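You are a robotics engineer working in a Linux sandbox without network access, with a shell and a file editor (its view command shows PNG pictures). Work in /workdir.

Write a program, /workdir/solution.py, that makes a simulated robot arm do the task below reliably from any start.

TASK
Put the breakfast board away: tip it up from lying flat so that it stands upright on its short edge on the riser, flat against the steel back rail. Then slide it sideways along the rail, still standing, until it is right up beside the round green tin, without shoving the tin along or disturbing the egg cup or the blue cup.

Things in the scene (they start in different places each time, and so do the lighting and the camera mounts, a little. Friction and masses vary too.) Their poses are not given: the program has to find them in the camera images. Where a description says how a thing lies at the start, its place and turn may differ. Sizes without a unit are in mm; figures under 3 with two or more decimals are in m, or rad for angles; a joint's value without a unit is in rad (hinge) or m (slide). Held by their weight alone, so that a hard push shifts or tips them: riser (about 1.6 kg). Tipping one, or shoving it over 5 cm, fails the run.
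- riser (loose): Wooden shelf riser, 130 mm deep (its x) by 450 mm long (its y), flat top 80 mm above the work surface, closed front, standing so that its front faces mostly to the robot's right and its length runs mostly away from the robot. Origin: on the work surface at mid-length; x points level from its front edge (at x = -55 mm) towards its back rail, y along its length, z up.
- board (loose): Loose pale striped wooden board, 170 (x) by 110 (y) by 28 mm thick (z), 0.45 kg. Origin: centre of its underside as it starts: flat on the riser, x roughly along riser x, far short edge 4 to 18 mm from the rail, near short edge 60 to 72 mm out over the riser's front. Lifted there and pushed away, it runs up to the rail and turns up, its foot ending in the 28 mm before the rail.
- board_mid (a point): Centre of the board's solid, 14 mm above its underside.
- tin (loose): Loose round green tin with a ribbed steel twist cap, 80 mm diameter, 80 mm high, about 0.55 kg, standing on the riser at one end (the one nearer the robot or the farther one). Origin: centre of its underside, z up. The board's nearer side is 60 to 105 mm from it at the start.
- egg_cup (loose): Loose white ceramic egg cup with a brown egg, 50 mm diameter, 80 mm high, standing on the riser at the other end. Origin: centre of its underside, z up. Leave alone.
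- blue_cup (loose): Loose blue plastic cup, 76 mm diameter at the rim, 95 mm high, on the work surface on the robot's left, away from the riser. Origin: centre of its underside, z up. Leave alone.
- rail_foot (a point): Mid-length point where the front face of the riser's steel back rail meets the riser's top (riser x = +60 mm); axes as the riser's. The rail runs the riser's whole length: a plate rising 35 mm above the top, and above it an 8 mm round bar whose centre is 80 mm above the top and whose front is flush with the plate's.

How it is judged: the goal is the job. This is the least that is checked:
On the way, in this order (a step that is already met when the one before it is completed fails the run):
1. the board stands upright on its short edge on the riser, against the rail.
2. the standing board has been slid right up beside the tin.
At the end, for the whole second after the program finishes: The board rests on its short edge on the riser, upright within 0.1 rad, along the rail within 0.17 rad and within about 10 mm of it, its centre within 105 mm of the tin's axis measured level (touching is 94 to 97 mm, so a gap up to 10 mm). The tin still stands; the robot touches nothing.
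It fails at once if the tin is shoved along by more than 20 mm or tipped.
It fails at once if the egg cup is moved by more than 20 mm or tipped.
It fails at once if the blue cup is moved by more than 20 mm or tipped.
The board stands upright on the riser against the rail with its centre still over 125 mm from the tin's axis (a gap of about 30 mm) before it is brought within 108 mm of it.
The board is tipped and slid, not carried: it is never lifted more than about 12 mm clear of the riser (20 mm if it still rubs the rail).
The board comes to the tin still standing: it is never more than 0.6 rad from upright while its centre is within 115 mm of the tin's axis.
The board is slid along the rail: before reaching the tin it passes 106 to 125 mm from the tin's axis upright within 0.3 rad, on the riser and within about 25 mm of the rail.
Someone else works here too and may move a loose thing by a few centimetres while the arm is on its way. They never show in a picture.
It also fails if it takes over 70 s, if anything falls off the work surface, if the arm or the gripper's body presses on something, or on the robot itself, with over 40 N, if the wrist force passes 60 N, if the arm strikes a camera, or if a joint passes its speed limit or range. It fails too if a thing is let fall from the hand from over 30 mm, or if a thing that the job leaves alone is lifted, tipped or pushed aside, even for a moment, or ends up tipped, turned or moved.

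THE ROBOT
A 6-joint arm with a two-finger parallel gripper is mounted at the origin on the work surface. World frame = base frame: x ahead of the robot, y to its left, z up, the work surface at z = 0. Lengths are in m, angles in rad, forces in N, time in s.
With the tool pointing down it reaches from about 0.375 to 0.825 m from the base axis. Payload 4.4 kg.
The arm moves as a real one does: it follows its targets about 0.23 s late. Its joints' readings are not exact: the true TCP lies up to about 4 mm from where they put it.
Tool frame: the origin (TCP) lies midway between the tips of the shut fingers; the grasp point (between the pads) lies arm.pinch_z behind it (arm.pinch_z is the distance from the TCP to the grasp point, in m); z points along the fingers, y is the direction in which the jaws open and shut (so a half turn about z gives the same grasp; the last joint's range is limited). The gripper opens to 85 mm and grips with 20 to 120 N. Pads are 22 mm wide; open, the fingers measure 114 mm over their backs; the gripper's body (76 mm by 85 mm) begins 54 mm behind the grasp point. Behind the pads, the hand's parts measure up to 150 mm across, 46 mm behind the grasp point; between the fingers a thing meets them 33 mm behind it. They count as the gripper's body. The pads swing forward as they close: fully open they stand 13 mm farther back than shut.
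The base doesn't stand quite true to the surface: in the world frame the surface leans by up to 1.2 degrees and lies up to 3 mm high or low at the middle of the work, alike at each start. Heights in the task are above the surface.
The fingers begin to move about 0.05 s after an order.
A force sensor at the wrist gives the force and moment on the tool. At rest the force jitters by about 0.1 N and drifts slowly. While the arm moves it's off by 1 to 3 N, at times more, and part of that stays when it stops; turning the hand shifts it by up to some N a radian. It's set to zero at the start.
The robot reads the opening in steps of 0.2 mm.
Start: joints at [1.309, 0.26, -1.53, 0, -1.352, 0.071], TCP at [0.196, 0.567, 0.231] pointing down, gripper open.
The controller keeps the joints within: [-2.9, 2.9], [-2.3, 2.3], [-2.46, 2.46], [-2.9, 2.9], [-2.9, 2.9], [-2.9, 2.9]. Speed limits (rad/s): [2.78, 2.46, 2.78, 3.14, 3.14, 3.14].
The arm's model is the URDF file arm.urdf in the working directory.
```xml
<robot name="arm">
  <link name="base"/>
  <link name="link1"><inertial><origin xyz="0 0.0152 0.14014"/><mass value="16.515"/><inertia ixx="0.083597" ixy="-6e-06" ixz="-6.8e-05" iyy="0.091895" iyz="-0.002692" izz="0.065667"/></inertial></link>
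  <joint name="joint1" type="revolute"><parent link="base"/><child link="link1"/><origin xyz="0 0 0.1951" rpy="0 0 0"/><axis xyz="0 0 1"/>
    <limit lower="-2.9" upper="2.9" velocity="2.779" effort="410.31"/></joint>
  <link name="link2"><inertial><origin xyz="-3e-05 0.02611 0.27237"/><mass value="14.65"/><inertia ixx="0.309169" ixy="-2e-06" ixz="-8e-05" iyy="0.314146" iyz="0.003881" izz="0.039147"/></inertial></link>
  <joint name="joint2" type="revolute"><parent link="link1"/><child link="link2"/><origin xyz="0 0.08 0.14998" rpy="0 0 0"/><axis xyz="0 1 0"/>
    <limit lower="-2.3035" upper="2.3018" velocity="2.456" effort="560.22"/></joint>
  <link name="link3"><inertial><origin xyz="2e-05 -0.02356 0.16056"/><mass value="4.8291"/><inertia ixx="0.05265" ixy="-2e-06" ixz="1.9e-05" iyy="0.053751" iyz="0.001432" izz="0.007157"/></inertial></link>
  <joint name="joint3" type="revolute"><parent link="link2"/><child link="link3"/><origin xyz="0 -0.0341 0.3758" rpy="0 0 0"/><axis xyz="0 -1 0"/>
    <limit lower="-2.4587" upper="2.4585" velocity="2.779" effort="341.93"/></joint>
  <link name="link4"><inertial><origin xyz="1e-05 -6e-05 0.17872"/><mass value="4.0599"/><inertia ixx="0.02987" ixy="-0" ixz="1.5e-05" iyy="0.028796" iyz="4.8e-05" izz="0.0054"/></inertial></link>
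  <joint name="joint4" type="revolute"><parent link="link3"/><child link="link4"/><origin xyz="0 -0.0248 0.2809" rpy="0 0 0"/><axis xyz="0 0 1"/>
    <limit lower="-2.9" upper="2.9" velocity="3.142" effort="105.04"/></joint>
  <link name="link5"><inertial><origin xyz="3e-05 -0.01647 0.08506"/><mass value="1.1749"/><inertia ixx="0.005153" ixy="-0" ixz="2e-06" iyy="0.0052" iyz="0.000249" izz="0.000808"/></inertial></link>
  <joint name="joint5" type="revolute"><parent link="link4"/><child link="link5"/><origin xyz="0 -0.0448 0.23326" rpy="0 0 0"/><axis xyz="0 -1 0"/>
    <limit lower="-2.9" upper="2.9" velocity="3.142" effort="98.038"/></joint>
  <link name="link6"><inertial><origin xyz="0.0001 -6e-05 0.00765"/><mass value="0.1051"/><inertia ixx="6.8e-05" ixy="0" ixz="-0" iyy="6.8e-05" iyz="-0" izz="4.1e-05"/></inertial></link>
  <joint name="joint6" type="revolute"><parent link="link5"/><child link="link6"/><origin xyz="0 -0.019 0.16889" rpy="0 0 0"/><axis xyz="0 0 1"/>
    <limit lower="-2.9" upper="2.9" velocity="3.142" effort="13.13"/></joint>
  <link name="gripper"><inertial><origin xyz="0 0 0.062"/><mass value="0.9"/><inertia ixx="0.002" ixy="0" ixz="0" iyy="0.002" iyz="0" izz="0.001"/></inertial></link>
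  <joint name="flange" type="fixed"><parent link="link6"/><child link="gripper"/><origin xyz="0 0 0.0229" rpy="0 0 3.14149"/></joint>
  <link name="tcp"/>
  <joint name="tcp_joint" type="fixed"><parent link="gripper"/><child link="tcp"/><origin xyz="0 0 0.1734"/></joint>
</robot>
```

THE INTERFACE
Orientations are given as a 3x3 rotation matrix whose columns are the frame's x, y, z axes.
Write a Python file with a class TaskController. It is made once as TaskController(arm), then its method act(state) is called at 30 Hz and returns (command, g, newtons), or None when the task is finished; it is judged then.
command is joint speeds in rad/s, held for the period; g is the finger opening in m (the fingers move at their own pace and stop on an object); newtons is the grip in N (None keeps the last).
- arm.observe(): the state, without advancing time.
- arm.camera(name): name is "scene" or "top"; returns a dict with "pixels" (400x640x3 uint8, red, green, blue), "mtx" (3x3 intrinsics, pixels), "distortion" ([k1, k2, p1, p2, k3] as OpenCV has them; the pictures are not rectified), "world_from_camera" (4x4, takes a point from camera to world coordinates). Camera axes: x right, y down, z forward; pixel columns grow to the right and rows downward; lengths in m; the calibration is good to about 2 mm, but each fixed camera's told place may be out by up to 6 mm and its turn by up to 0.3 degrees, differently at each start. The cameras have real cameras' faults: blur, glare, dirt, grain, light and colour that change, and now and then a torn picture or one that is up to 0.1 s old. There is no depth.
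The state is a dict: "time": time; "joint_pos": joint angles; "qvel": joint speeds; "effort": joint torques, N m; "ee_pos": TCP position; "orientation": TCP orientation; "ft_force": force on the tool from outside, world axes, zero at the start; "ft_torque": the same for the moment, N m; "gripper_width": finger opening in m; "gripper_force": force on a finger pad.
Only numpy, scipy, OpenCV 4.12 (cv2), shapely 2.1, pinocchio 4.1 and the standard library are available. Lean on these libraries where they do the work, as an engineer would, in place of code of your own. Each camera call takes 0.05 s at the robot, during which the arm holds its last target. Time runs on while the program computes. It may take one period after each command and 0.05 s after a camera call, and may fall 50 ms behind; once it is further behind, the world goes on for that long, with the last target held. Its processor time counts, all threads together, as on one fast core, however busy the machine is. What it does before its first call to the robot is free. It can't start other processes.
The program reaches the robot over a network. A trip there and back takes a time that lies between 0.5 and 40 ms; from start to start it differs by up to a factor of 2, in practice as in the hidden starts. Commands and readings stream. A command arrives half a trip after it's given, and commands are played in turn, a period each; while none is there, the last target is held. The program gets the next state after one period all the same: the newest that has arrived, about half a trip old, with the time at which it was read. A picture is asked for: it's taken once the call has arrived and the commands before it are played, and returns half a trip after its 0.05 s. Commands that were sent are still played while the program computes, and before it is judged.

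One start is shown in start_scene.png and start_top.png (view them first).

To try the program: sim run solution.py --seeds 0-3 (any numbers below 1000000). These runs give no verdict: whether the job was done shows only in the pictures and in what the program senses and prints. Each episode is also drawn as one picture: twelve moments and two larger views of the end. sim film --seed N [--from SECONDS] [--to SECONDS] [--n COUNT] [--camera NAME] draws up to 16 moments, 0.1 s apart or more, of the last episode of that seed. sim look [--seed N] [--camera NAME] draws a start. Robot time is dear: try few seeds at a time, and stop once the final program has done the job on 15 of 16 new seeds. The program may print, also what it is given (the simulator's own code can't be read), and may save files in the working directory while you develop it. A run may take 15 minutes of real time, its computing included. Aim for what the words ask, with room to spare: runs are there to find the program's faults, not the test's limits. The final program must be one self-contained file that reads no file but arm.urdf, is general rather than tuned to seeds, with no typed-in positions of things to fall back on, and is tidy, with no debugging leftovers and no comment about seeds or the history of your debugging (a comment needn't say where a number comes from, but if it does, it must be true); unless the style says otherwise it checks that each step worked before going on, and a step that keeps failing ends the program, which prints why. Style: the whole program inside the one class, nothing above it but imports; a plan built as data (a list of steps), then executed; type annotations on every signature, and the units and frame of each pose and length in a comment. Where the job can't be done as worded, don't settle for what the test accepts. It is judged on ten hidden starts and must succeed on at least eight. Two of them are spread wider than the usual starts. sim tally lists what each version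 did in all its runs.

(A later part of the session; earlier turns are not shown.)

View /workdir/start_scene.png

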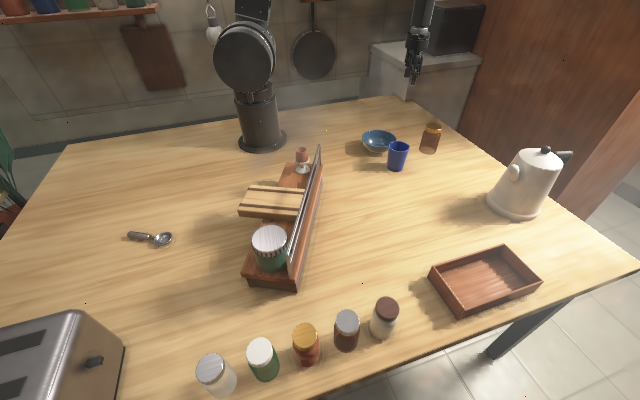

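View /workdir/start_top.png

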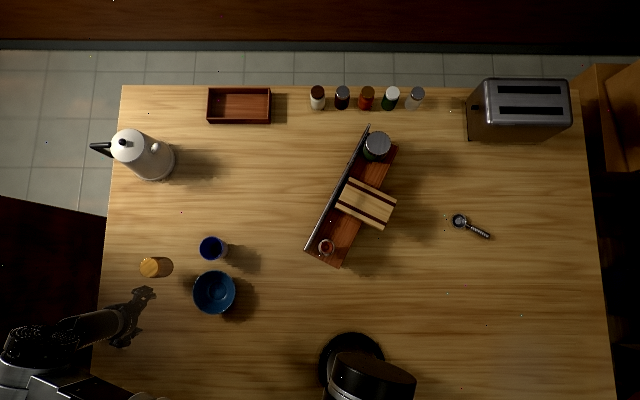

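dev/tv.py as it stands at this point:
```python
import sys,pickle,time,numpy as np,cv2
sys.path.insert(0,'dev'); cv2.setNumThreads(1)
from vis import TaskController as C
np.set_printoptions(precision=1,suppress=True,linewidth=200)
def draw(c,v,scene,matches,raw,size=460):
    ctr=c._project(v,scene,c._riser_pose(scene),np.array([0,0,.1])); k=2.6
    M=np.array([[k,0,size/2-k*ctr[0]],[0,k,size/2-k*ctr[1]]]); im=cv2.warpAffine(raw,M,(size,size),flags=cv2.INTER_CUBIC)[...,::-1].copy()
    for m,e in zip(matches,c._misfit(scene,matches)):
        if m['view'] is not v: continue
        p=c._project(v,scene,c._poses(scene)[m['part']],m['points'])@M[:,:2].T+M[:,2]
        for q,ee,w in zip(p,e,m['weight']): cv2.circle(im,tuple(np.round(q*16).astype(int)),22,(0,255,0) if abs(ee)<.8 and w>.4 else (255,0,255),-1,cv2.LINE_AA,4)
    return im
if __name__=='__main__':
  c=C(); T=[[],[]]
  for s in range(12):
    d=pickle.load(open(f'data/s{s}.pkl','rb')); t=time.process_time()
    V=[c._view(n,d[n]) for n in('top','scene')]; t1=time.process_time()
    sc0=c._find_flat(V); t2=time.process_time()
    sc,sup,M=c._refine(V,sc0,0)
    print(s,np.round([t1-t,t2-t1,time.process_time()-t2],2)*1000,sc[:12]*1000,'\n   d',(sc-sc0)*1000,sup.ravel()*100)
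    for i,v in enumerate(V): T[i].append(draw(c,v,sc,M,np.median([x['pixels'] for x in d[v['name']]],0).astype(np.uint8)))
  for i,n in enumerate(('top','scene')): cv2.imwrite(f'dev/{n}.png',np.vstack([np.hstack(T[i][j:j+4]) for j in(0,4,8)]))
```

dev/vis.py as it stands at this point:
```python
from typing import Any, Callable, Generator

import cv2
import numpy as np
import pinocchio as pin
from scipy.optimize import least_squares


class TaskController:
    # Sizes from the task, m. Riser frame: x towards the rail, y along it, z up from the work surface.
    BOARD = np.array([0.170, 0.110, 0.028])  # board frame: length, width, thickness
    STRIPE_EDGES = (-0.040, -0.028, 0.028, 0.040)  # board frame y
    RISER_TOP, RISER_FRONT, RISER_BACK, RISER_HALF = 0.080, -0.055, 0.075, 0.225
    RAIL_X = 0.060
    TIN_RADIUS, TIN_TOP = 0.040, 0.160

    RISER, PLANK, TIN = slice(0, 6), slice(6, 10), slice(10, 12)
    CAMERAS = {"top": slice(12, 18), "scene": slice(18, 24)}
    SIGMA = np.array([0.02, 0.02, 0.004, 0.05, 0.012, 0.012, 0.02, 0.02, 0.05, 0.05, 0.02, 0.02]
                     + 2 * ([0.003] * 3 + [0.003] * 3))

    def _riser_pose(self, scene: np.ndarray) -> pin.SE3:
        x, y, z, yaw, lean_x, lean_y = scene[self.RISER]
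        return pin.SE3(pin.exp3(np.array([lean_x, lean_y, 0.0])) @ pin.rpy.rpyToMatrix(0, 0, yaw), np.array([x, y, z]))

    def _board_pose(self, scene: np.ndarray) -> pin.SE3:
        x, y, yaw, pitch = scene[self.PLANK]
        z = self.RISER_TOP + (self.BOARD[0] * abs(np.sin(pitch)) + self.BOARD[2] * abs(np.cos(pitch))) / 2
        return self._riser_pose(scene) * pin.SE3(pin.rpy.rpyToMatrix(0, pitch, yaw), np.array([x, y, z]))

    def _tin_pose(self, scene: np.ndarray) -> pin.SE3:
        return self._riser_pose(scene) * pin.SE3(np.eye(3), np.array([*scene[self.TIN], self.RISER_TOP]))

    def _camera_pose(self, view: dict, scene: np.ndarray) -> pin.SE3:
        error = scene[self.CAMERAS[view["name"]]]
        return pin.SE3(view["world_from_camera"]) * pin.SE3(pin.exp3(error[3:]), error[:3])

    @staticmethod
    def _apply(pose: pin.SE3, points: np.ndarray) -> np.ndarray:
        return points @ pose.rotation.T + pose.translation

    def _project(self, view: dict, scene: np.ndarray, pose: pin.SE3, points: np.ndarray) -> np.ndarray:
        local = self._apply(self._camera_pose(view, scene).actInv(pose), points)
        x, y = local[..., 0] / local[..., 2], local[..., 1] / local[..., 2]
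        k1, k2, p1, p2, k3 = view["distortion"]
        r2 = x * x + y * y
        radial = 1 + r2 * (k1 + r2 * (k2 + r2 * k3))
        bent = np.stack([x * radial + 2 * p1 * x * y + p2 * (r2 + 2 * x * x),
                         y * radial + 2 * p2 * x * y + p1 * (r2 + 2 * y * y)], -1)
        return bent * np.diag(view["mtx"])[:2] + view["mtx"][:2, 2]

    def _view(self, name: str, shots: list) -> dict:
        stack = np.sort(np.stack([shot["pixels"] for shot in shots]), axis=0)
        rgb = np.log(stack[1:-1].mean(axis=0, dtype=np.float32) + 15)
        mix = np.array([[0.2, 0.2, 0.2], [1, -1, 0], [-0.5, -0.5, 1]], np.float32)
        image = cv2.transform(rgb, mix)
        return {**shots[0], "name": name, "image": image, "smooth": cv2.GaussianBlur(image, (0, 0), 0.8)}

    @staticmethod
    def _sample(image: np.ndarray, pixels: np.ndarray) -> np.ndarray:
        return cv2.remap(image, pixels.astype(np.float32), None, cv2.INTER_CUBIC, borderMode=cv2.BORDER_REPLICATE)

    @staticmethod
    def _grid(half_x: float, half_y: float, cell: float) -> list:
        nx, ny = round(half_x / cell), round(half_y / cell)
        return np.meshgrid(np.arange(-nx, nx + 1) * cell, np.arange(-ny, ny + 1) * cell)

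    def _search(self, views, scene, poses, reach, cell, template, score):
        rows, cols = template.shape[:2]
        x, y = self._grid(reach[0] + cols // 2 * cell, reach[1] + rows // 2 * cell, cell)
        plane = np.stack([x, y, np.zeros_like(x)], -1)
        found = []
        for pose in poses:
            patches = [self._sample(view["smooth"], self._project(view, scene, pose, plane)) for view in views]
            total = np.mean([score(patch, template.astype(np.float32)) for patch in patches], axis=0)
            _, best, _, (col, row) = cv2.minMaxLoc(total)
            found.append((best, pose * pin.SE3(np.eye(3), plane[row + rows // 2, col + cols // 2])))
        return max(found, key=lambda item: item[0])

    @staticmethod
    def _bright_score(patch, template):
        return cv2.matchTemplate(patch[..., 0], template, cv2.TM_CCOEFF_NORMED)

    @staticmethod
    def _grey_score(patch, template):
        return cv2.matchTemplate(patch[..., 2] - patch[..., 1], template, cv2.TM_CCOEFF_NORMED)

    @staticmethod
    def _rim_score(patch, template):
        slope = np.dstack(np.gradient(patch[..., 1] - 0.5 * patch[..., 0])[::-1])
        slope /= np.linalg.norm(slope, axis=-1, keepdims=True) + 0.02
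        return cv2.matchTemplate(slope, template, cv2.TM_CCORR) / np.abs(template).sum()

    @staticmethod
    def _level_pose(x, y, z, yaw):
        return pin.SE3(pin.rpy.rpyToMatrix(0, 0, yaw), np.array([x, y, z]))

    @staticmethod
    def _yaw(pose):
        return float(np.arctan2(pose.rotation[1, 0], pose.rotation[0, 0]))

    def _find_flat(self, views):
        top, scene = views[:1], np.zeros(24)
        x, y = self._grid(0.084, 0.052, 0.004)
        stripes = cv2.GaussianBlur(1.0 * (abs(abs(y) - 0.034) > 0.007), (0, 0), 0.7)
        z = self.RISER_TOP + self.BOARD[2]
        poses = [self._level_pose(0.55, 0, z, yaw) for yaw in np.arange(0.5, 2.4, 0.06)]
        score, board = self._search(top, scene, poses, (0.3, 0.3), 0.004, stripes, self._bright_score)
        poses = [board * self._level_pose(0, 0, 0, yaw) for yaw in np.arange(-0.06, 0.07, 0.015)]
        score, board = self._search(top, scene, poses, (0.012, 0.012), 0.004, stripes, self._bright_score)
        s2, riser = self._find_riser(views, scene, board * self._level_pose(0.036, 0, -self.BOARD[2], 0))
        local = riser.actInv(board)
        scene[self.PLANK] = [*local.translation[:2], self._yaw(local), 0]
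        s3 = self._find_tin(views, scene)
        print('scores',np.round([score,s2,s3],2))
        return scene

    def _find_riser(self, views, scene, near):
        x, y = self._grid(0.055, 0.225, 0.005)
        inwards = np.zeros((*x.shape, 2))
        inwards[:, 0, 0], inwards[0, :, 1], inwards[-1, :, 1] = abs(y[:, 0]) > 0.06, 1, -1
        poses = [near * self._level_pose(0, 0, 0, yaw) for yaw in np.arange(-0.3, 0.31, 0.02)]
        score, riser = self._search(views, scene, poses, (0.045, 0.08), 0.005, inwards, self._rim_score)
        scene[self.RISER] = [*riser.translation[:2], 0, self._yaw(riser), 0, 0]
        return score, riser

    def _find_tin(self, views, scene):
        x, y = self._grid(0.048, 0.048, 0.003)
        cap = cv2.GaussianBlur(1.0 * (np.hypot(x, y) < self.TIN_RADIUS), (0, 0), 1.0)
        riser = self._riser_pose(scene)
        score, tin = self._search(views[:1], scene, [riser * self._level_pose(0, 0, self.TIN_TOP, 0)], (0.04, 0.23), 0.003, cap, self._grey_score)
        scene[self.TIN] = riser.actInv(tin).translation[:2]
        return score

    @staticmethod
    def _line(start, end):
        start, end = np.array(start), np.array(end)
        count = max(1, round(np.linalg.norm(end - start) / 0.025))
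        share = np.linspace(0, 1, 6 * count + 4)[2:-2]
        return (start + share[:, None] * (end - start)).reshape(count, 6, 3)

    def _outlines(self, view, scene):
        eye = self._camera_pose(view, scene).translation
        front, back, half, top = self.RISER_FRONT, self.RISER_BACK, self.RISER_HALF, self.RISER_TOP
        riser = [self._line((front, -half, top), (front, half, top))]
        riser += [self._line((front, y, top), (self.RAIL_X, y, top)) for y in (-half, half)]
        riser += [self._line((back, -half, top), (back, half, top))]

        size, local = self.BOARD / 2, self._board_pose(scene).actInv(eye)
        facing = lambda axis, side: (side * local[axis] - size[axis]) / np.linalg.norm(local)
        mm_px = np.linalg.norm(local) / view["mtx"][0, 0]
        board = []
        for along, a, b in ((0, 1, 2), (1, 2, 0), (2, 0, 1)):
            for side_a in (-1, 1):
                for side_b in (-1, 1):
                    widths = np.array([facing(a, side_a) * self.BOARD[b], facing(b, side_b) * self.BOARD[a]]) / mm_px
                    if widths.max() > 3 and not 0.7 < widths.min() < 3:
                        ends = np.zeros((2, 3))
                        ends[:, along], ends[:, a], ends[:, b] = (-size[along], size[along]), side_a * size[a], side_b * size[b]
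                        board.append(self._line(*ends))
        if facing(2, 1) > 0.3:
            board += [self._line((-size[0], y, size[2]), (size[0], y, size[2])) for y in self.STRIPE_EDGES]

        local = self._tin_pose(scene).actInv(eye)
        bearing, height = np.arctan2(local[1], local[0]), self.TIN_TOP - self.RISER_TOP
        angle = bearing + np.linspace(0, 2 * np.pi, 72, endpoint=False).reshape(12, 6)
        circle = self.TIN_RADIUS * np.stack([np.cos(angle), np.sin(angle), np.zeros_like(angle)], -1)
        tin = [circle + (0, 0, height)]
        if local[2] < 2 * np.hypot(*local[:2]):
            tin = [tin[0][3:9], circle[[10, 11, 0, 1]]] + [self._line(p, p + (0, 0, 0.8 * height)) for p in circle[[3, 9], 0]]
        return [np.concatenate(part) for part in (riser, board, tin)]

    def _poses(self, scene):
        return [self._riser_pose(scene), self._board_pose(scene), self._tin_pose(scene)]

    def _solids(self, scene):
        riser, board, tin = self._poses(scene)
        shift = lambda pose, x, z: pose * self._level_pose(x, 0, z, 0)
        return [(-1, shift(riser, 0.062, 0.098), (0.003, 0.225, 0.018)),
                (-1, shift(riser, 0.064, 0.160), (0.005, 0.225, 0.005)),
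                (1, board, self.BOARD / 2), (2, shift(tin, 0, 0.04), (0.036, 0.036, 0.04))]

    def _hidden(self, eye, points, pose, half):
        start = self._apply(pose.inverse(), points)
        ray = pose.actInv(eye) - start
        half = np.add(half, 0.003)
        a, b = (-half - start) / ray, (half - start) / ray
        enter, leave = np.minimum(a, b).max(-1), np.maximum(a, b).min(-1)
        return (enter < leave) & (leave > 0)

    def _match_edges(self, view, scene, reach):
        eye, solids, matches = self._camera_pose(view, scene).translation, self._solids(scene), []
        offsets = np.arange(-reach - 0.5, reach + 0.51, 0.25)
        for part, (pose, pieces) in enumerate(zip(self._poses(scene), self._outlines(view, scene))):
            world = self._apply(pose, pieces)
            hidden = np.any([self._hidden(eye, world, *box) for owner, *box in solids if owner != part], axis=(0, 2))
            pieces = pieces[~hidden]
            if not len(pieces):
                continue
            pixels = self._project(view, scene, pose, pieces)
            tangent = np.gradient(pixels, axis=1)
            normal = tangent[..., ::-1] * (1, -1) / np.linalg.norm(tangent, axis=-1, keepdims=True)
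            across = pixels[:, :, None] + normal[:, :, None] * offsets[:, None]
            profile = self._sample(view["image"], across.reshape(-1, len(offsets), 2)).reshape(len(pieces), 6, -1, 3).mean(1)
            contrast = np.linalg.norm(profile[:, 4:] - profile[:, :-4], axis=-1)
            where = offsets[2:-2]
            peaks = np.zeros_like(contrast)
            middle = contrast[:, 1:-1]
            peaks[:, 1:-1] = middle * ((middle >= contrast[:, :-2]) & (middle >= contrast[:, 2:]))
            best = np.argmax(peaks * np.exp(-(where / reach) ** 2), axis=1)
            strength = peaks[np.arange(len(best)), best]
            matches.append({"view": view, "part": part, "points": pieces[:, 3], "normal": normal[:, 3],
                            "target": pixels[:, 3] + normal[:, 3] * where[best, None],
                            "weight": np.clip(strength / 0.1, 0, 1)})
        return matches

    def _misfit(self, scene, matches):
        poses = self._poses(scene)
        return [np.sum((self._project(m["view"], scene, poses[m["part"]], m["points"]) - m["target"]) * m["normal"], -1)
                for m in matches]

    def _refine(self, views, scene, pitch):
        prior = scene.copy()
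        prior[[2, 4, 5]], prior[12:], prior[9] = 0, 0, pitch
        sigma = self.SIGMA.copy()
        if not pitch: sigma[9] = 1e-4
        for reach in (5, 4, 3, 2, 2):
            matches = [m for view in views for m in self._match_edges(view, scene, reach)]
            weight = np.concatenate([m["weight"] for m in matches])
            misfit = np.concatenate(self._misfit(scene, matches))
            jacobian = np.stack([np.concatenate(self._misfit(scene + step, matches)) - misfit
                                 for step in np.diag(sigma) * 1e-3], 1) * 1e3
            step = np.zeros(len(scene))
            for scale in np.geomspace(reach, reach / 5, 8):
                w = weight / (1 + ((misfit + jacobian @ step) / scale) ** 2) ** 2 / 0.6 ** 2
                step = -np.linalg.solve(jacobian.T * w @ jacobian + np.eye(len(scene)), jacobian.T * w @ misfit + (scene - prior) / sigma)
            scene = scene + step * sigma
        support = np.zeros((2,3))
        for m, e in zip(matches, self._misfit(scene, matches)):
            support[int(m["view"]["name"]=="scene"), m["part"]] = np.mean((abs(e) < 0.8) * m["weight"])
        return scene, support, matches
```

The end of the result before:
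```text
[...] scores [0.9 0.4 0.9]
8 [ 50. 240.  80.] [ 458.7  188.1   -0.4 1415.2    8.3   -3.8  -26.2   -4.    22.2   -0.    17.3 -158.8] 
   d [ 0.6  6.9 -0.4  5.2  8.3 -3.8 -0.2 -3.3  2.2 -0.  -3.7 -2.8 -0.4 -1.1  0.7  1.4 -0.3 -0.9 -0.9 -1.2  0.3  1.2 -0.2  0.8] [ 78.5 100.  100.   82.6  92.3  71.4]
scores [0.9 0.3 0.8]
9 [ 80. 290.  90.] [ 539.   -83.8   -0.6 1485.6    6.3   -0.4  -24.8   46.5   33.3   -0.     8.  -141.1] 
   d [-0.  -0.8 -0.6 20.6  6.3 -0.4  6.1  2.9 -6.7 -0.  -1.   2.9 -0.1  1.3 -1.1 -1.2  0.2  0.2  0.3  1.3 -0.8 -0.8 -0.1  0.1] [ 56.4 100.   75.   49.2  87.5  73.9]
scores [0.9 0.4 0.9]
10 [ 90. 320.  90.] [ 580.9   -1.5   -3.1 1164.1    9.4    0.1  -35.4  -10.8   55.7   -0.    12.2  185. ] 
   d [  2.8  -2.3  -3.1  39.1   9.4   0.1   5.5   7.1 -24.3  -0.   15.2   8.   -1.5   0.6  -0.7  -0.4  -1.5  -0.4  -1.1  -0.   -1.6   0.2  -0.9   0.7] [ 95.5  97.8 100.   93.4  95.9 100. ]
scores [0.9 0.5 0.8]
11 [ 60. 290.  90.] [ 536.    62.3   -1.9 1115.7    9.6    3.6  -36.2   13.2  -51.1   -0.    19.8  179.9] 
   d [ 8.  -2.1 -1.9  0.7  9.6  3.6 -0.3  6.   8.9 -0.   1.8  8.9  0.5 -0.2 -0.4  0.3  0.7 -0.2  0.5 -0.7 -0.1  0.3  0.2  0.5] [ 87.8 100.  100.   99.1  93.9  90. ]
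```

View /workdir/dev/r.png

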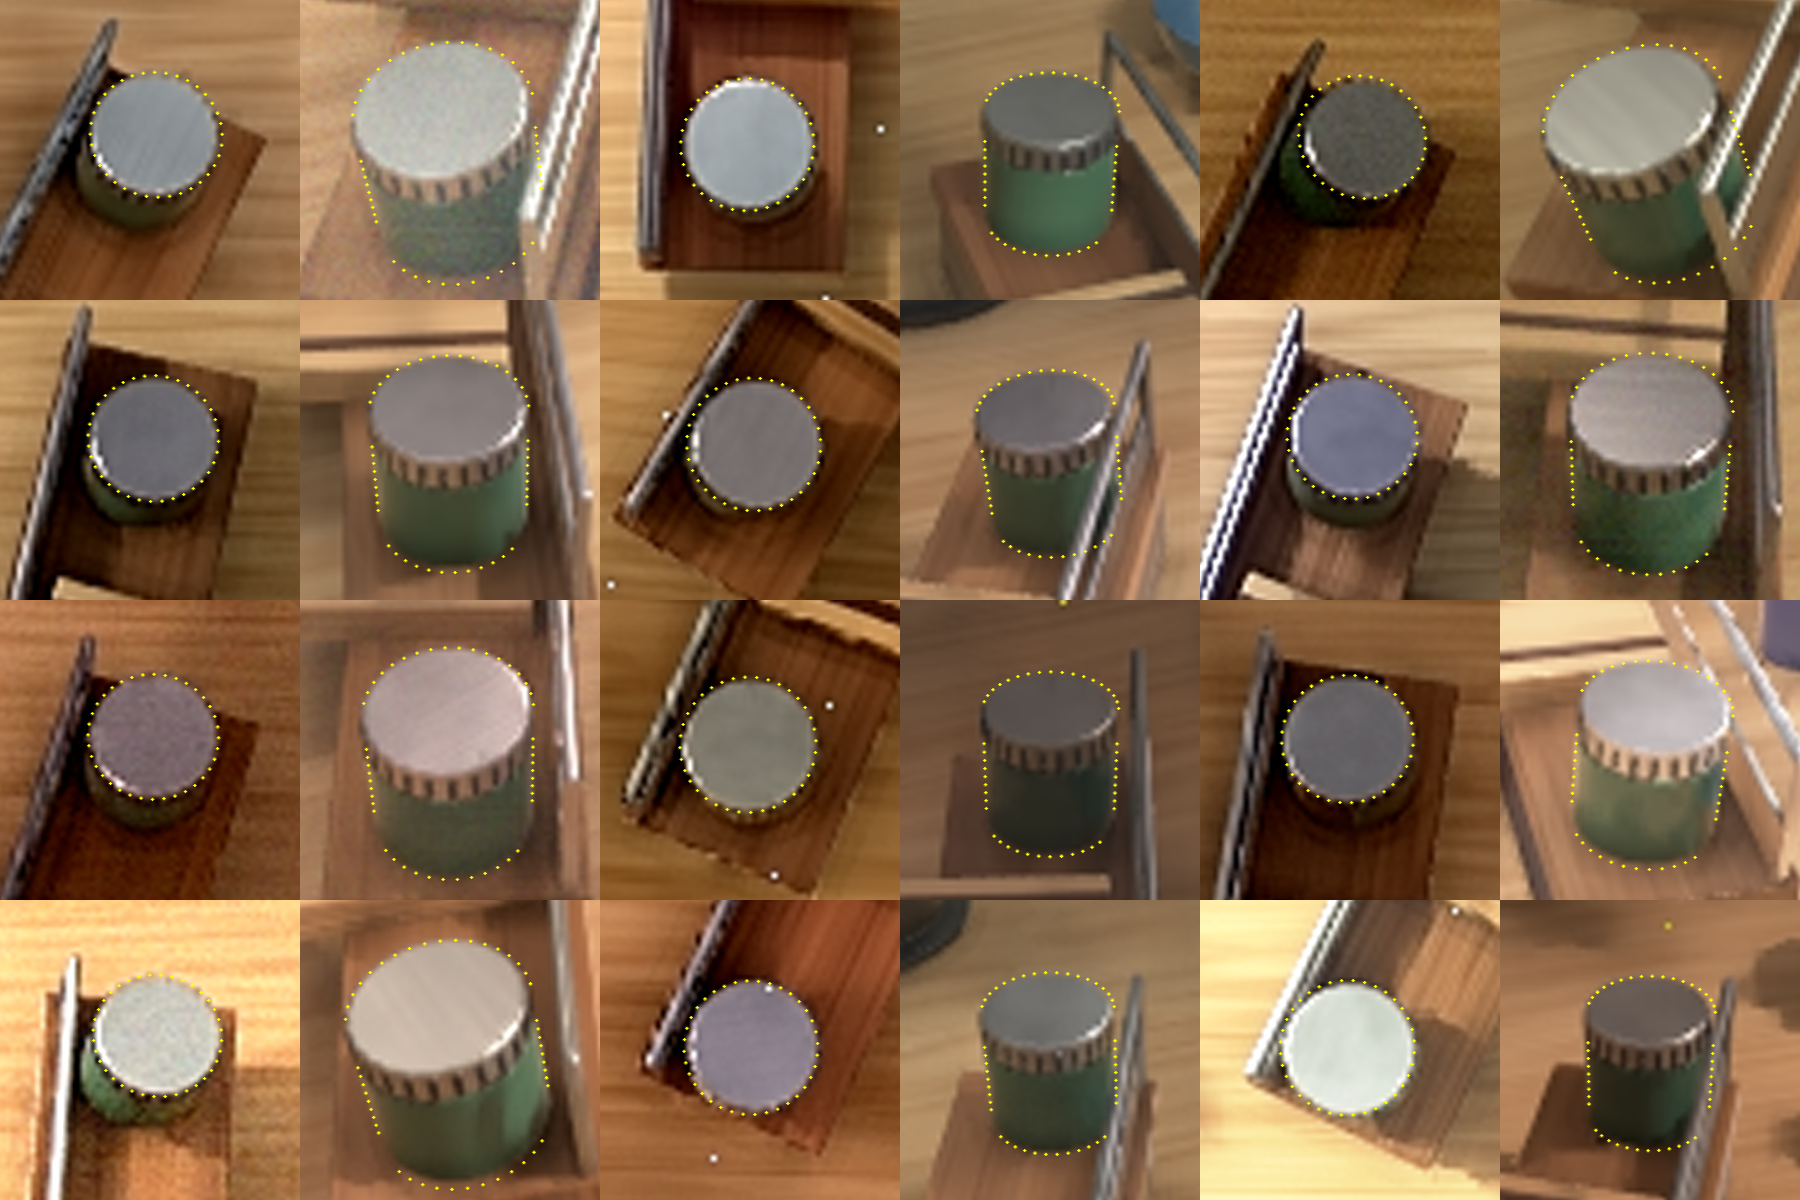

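```bash
cd /workdir; cat > dev/big.py <<'E'
import sys; sys.path.insert(0,'dev')
from tv import *
c=C();T=[]
for s in map(int,sys.argv[1:]):
    d=pickle.load(open(f'data/s{s}.pkl','rb'));V=[c._view(n,d[n]) for n in('top','scene')]
    sc,sup,M=c._refine(V,c._find_flat(V),0);R=[]
    for v in V:
        raw=np.mean([x['pixels'] for x in d[v['name']]],0).astype(np.uint8)
        ctr=c._project(v,sc,c._riser_pose(sc),np.array([0,0,.08]));k=4.3;size=800
        A=np.array([[k,0,230-k*ctr[0]],[0,k,size/2-40*(v['name']=='scene')-k*ctr[1]]]); im=cv2.warpAffine(raw,A,(460,size),flags=cv2.INTER_CUBIC)[...,::-1].copy()
        P=np.concatenate([c._outlines(v,sc)[0],c._line((.064,-.225,.16),(.064,.225,.16)),c._line((.06,-.225,.115),(.06,.225,.115))])
        for q in c._project(v,sc,c._riser_pose(sc),P[:,::6].reshape(-1,3))@A[:,:2].T+A[:,2]: cv2.circle(im,tuple(np.round(q*16).astype(int)),20,(0,255,0),-1,cv2.LINE_AA,4)
        R.append(im)
    T.append(np.vstack(R))
cv2.imwrite('dev/r.png',np.hstack(T))
E
python3 dev/big.py 8 9 1 2 >/dev/null
```

View /workdir/dev/r.png

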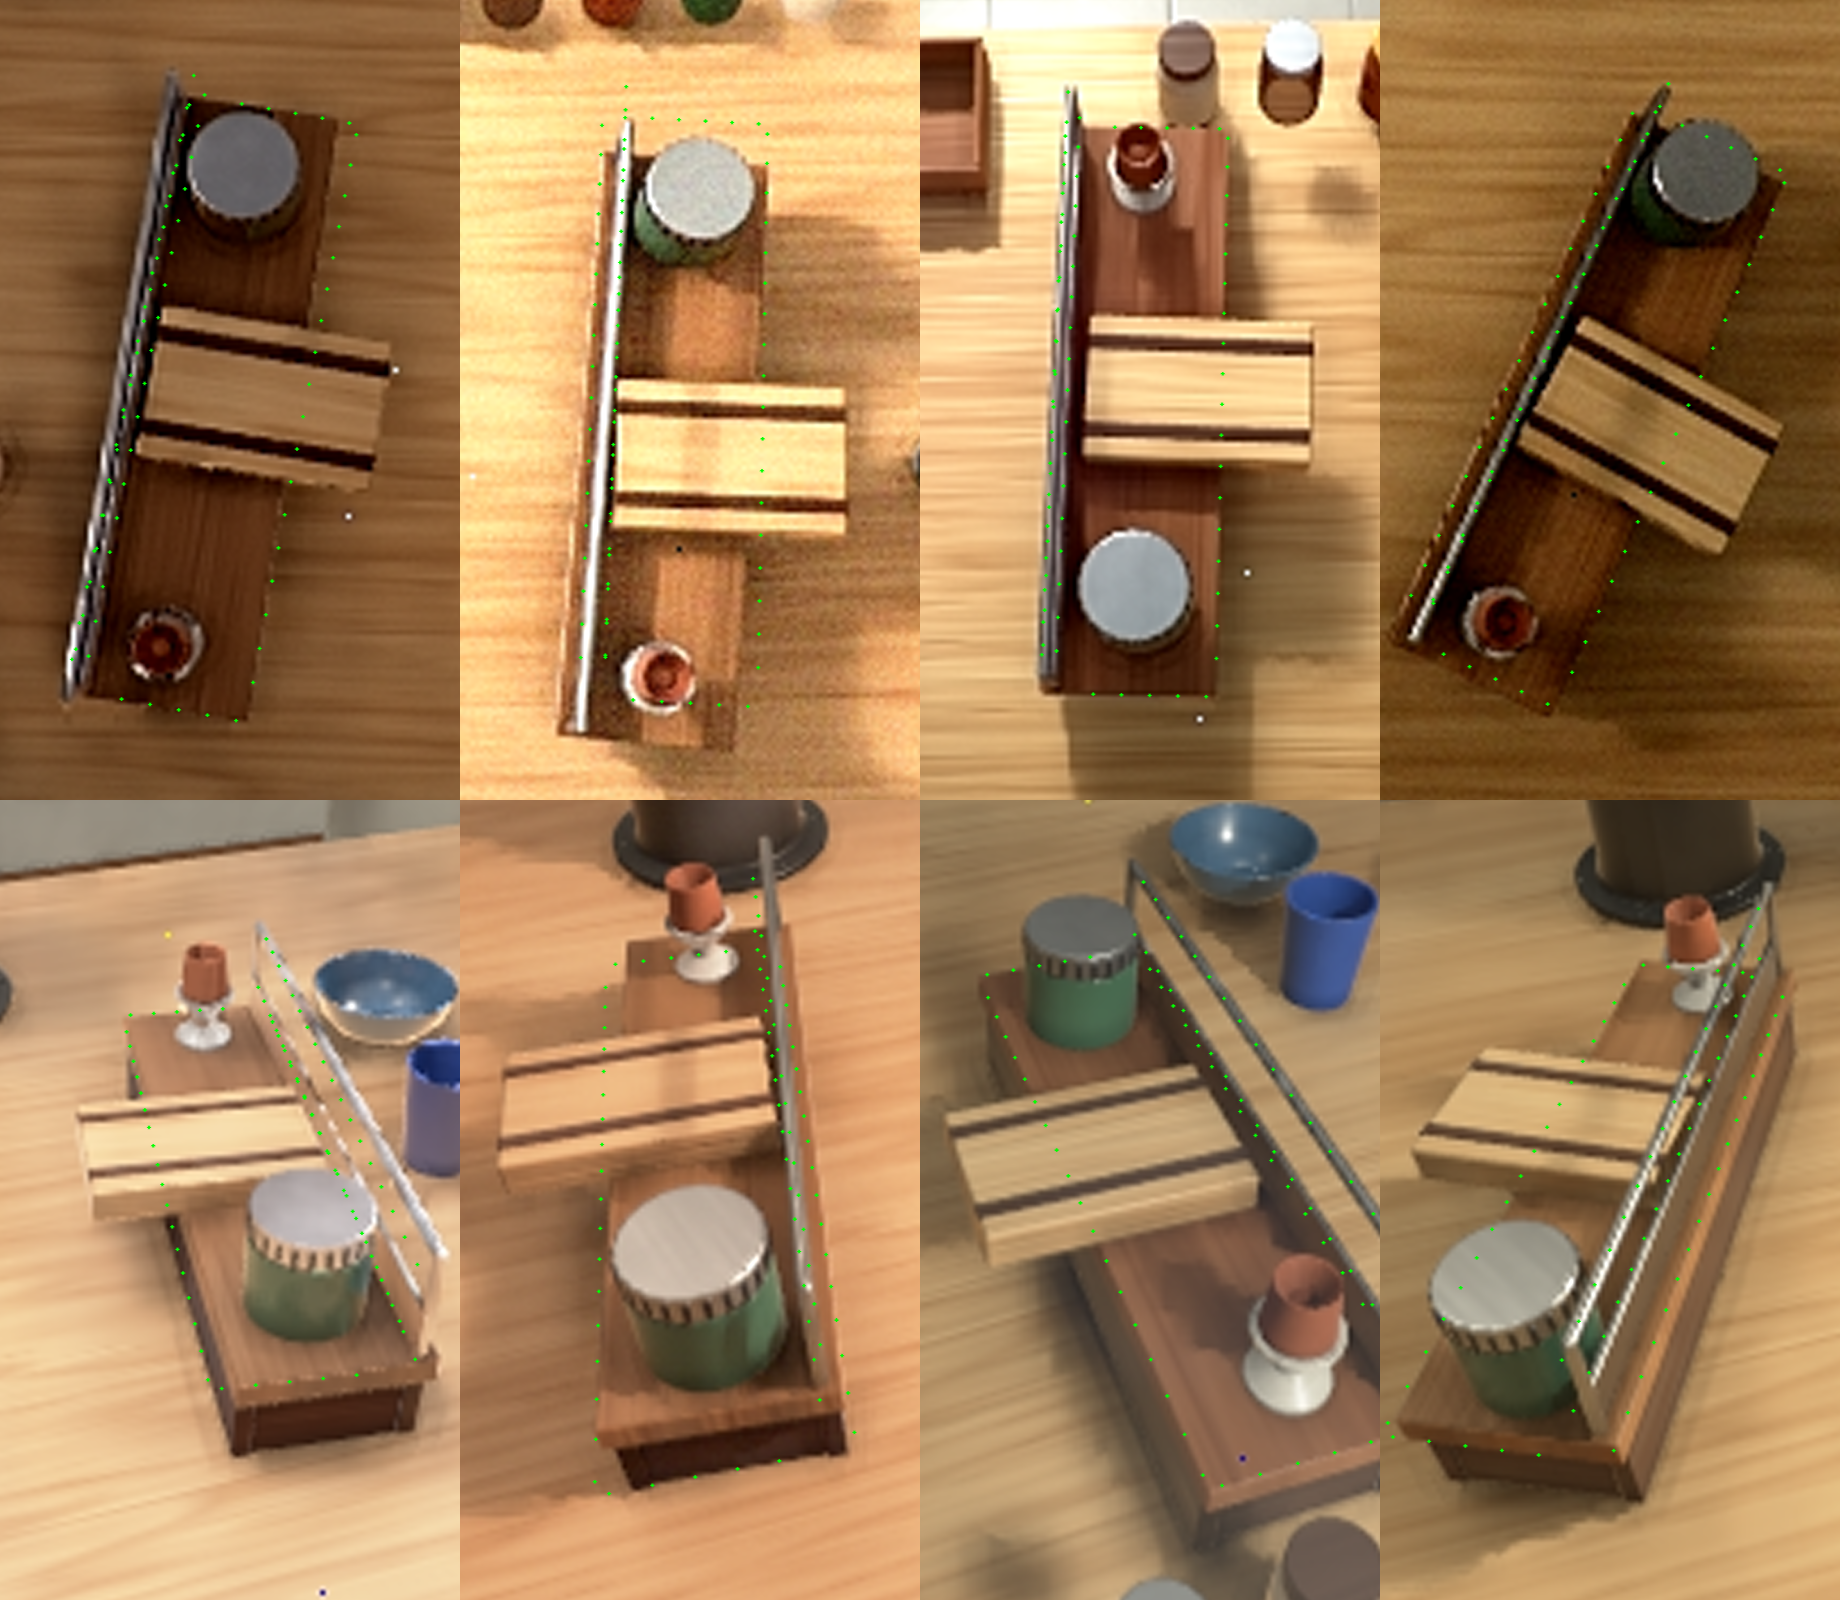

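```bash
cd /workdir; python3 - <<'E'
s=open('dev/vis.py').read()
a=s.index("    def _search("); b=s.index("    @staticmethod\n    def _bright")
s=s[:a]+'''    def _search(self, cues, scene, poses, reach, cell):
        rows, cols = cues[0][2].shape[:2]
        x, y = self._grid(reach[0] + cols // 2 * cell, reach[1] + rows // 2 * cell, cell)
        plane = np.stack([x, y, np.zeros_like(x)], -1)
        found = []
        for pose in poses:
            total = np.mean([score(self._sample(view["smooth"], self._project(view, scene, pose, plane + (0, 0, z))),
                                   template.astype(np.float32)) for view, z, template, score in cues], axis=0)
            _, best, _, (col, row) = cv2.minMaxLoc(total)
            found.append((best, pose * pin.SE3(np.eye(3), plane[row + rows // 2, col + cols // 2])))
        return max(found, key=lambda item: item[0])

    @staticmethod
    def _bar_score(patch, template):
        grey = patch[..., 2] - patch[..., 1]
        ridge = grey - (np.roll(grey, 3, axis=1) + np.roll(grey, -3, axis=1)) / 2
        return cv2.matchTemplate(ridge / (abs(ridge) + 0.15), template, cv2.TM_CCORR) / np.abs(template).sum()

'''+s[b:]
a=s.index("    def _find_flat("); b=s.index("    @staticmethod\n    def _line")
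s=s[:a]+'''    def _find_flat(self, views):
        scene = np.zeros(24)
        x, y = self._grid(0.084, 0.052, 0.004)
        stripes = cv2.GaussianBlur(1.0 * (abs(abs(y) - 0.034) > 0.007), (0, 0), 0.7)
        cues = [(views[0], self.RISER_TOP + self.BOARD[2], stripes, self._bright_score)]
        poses = [self._level_pose(0.55, 0, 0, yaw) for yaw in np.arange(0.5, 2.4, 0.06)]
        score, board = self._search(cues, scene, poses, (0.3, 0.3), 0.004)
        poses = [board * self._level_pose(0, 0, 0, yaw) for yaw in np.arange(-0.06, 0.07, 0.015)]
        score, board = self._search(cues, scene, poses, (0.012, 0.012), 0.004)
        s2, riser = self._find_riser(views, scene, board * self._level_pose(0.036, 0, 0, 0))
        local = riser.actInv(board)
        scene[self.PLANK] = [*local.translation[:2], self._yaw(local), 0]
        s3 = self._find_tin(views, scene)
        self.scores=np.array([score,s2,s3]);print('scores',self.scores*100)
        return scene

    def _find_riser(self, views, scene, near):
        cell = 0.004
        x, y = self._grid(0.064, self.RISER_HALF, cell)
        bar = 1.0 * (abs(x - self.BAR_X) < cell / 2)
        front = (abs(x - self.RISER_FRONT) < cell / 2) & (abs(y) > 0.06)
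        ends = (abs(y) > self.RISER_HALF - cell) & (x > self.RISER_FRONT)
        inwards = np.dstack([front, -np.sign(y) * ends])
        cues = [(views[0], self.RISER_TOP, inwards, self._rim_score)] * 2 + [(view, self.BAR_Z, bar, self._bar_score) for view in views]
        poses = [near * self._level_pose(0, 0, 0, yaw) for yaw in np.arange(-0.3, 0.31, 0.02)]
        score, riser = self._search(cues, scene, poses, (0.045, 0.08), cell)
        scene[self.RISER] = [*riser.translation[:2], 0, self._yaw(riser), 0, 0]
        return score, riser

    def _find_tin(self, views, scene):
        x, y = self._grid(0.048, 0.048, 0.003)
        cap = cv2.GaussianBlur(1.0 * (np.hypot(x, y) < self.TIN_RADIUS), (0, 0), 1.0)
        riser = self._riser_pose(scene)
        score, tin = self._search([(views[0], self.TIN_TOP, cap, self._grey_score)], scene, [riser], (0.04, 0.23), 0.003)
        scene[self.TIN] = riser.actInv(tin).translation[:2]
        return score

'''+s[b:]
s=s.replace("    RAIL_X = 0.060","    RAIL_X, BAR_X, BAR_Z = 0.060, 0.064, 0.160")
a=s.index("        riser = [self._line((front, -half"); b=s.index("        size, local = self.BOARD")
s=s[:a]+'''        local = self._riser_pose(scene).actInv(eye)
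        sides = [(local[0] > front - 0.05 * local[2], (front, -half, top), (front, half, top)),
                 (local[1] > -half, (front, -half, top), (self.RAIL_X, -half, top)),
                 (local[1] < half, (front, half, top), (self.RAIL_X, half, top))]
        riser = [self._line(start, end) for skyline, start, end in sides if skyline]
        bar = [self._line((self.BAR_X, -half, self.BAR_Z), (self.BAR_X, half, self.BAR_Z))]

'''+s[b:]
s=s.replace("for part in (riser, board, tin)]","for part in (riser, board, tin, bar)]")
s=s.replace("self._tin_pose(scene)]\n","self._tin_pose(scene), self._riser_pose(scene)]\n")
s=s.replace("riser, board, tin = self._poses(scene)","riser, board, tin, _ = self._poses(scene)").replace("(-1, shift(riser, 0.064","(3, shift(riser, 0.064")
s=s.replace("circle[[10, 11, 0, 1]]] + [self._line(p, p + (0, 0, 0.8 * height)) for p in circle[[3, 9], 0]]","0.95 * circle[[10, 11, 0, 1]]] + [self._line(p, p + (0, 0, 0.75 * height)) for p in 0.97 * circle[[3, 9], 0]]")
s=s.replace("np.arange(-reach - 0.5, reach + 0.51, 0.25)","np.arange(-reach - 2, reach + 2.01, 0.25)")
s=s.replace('''            contrast = np.linalg.norm(profile[:, 4:] - profile[:, :-4], axis=-1)
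            where = offsets[2:-2]
''','''            if part == 3:
                grey = profile[..., 2] - profile[..., 1]
                contrast = np.maximum(grey[:, 8:-8] - (grey[:, :-16] + grey[:, 16:]) / 2, 0)
            else:
                contrast = np.linalg.norm(profile[:, 10:-6] - profile[:, 6:-10], axis=-1)
            where = offsets[8:-8]
''')
s=s.replace("support = np.zeros((2,3))","support = np.zeros((2,4))")
open('dev/vis.py','w').write(s)
E
OMP_NUM_THREADS=1 OPENBLAS_NUM_THREADS=1 python3 dev/tv.py; python3 dev/big.py 8 9 0 2 >/dev/null
```

View /workdir/dev/r.png

```text
scores [89.2 63.1 83.6]
0 [100. 520. 110.] [ 535.4    9.1    0.7 1103.4   15.5    2.   -33.    12.9   33.8    0.    11.6 -165.7] 
   d [-4.8 -0.5  0.7 -6.6 15.5  2.   3.   1.6 13.8  0.   2.6 -0.7  0.4  2.4 -1.2 -2.5  0.7  0.2  1.1  2.5 -1.  -2.1  0.2  0.3] [100.   97.8  83.3  72.2  87.3  91.2  99.1  97.8]
scores [88.8 66.  96.4]
1 [ 80. 520. 120.] [ 613.4  157.2   -4.3 1529.7   12.7   -3.3  -38.1   -2.   -13.9   -0.     2.6  153.9] 
   d [-1.   4.3 -4.3  4.7 12.7 -3.3 -2.1 -2.7  6.1 -0.  -3.4 -2.1  1.4  0.3 -1.2 -0.3  2.2  0.3  1.5 -0.9 -1.   0.7  0.7 -0. ] [ 94.1  97.8 100.   77.8 100.   89.7 100.  100. ]
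scores [90.9 68.6 76.2]
2 [ 80. 540. 100.] [ 495.3 -102.2   -2.  1140.8   17.1   -6.2  -34.8    7.5  -62.    -0.    13.7 -175.8] 
   d [-0.1  4.4 -2.  -9.2 17.1 -6.2  1.1  0.6 18.  -0.  -4.3 -1.8 -0.5  1.5 -0.3 -1.7 -0.7 -0.3 -0.1  0.3 -2.  -0.1 -0.9  1.2] [ 91.7 100.   58.3 100.   97.6  96.6  69.8  94.4]
scores [91.2 74.4 89.6]
3 [ 70. 480. 120.] [ 482.4   60.3   -1.5 1362.6    8.1   -4.8  -37.8   -2.5  -43.5   -0.     5.  -149.1] 
   d [ 0.2  3.4 -1.5 -7.4  8.1 -4.8  2.2 -0.7 16.5 -0.   2.  -2.1 -1.4  0.2 -0.4 -0.3 -1.3 -1.  -1.3  0.2 -0.8  0.1 -0.5  0.8] [ 95.5 100.  100.  100.   84.8  99.1 100.  100. ]
scores [86.9 65.7 82.2]
4 [ 70. 520. 130.] [ 583.7  -46.2   -1.9 1137.    14.1    2.3  -34.5   -4.7  -48.5   -0.    18.   146.3] 
   d [-0.3  2.7 -1.9 -8.  14.1  2.3  1.5 -2.9 11.5 -0.  -3.  -0.7 -0.5  0.  -1.  -0.1 -0.4 -1.5 -0.4  0.2 -0.3 -0.5  0.3  1.3] [ 82.4  97.8 100.  100.   86.7  92.4 100.   88.9]
scores [88.  64.4 94.6]
5 [100. 500. 120.] [ 502.2  109.9   -2.9 1229.7   14.6   -2.   -37.2   -3.2  -66.5   -0.     6.  -155.5] 
   d [-1.   6.9 -2.9  9.7 14.6 -2.  -1.2 -1.4 -6.5 -0.  -3.  -5.5 -0.5  0.7 -1.8 -0.8 -0.2 -1.2 -0.3  0.8 -0.9 -0.5  0.3  1. ] [ 72.3  97.8  83.3  94.4  96.6  94.7 100.   94.4]
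scores [91.  64.3 79.8]
6 [110. 490. 120.] [ 511.7   61.7   -1.3 1274.     9.9   -1.6  -31.9    4.6  -23.    -0.     8.7 -171.4] 
   d [ 1.8  3.8 -1.3  4.   9.9 -1.6  0.1 -0.1 -3.  -0.  -3.3 -0.4 -1.1 -0.7 -1.   0.7 -0.5  0.  -1.3  0.2  0.3 -0.  -1.  -0.2] [ 82.4  97.4 100.   83.3  98.9  91.1  92.9 100. ]
scores [90.7 70.  89.8]
7 [ 80. 500. 120.] [ 586.6   77.2   -0.3 1201.9    6.8   -2.7  -37.6   10.9   47.5   -0.    10.4  159.8] 
   d [  1.5   5.4  -0.3  11.9   6.8  -2.7  -1.6   1.1 -12.5  -0.    1.4   0.8  -1.3   0.3  -1.   -0.4  -1.1  -0.3  -1.1   1.2  -0.2  -0.8  -0.7   0.2] [ 82.4  95.6 100.  100.   78.1  87.8 100.  100. ]
scores [92.9 71.1 88.6]
8 [ 60. 490. 110.] [ 458.3  196.7   -0.7 1452.     6.    -5.9  -34.3   -3.6  -13.7   -0.     3.5 -159.7] 
   d [ 2.1  1.1 -0.7  2.   6.  -5.9  5.7 -0.3  6.3 -0.   0.5 -0.7 -0.9 -0.7  0.9  0.9 -1.  -0.9 -1.1 -1.2 -0.3  1.4 -0.4  0.8] [100. 100. 100. 100.  80.  93. 100. 100.]
scores [89.4 54.4 79.2]
9 [100. 460. 110.] [ 504.9  -73.1   -2.2 1447.    19.4   -4.6  -33.1   13.5   62.6   -0.     9.5 -173.4] 
   d [-1.8  1.7 -2.2  2.  19.4 -4.6  2.8  3.6  2.6 -0.   0.5  3.6  0.3  2.9 -0.3 -3.4  0.3 -0.5  1.1  0.8 -3.1 -0.7  0.2  1.3] [100.   95.   66.7 100.   79.7  89.7  91.9  98.8]
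scores [91.5 56.2 89.1]
10 [ 90. 460. 120.] [ 579.7   -1.8   -3.  1162.3   15.8   -7.4  -34.2  -12.2   48.8   -0.    13.   183.3] 
   d [ 1.3  3.6 -3.  -2.7 15.8 -7.4  1.7  1.2  8.8 -0.   1.   3.3 -1.5  0.5 -0.7 -0.6 -1.4  0.1 -1.3  0.  -1.5  0.1 -1.8  0.5] [ 76.4 100.  100.  100.   83.7  95.7 100.   93.2]
scores [87.6 67.5 80.2]
11 [ 60. 480. 120.] [ 534.4   64.1   -2.9 1110.6   14.    -4.   -38.5   12.1  -48.7    0.    16.5  179.6] 
   d [ 0.1  2.8 -2.9 -4.4 14.  -4.  -2.5 -2.1 11.3  0.  -1.5 -0.4  1.1  1.  -0.3 -1.2  1.2  0.7  1.3 -0.6 -1.6  0.4 -0.2  0.4] [ 88.9 100.  100.   94.1  97.   97.  100.   77.8]
```

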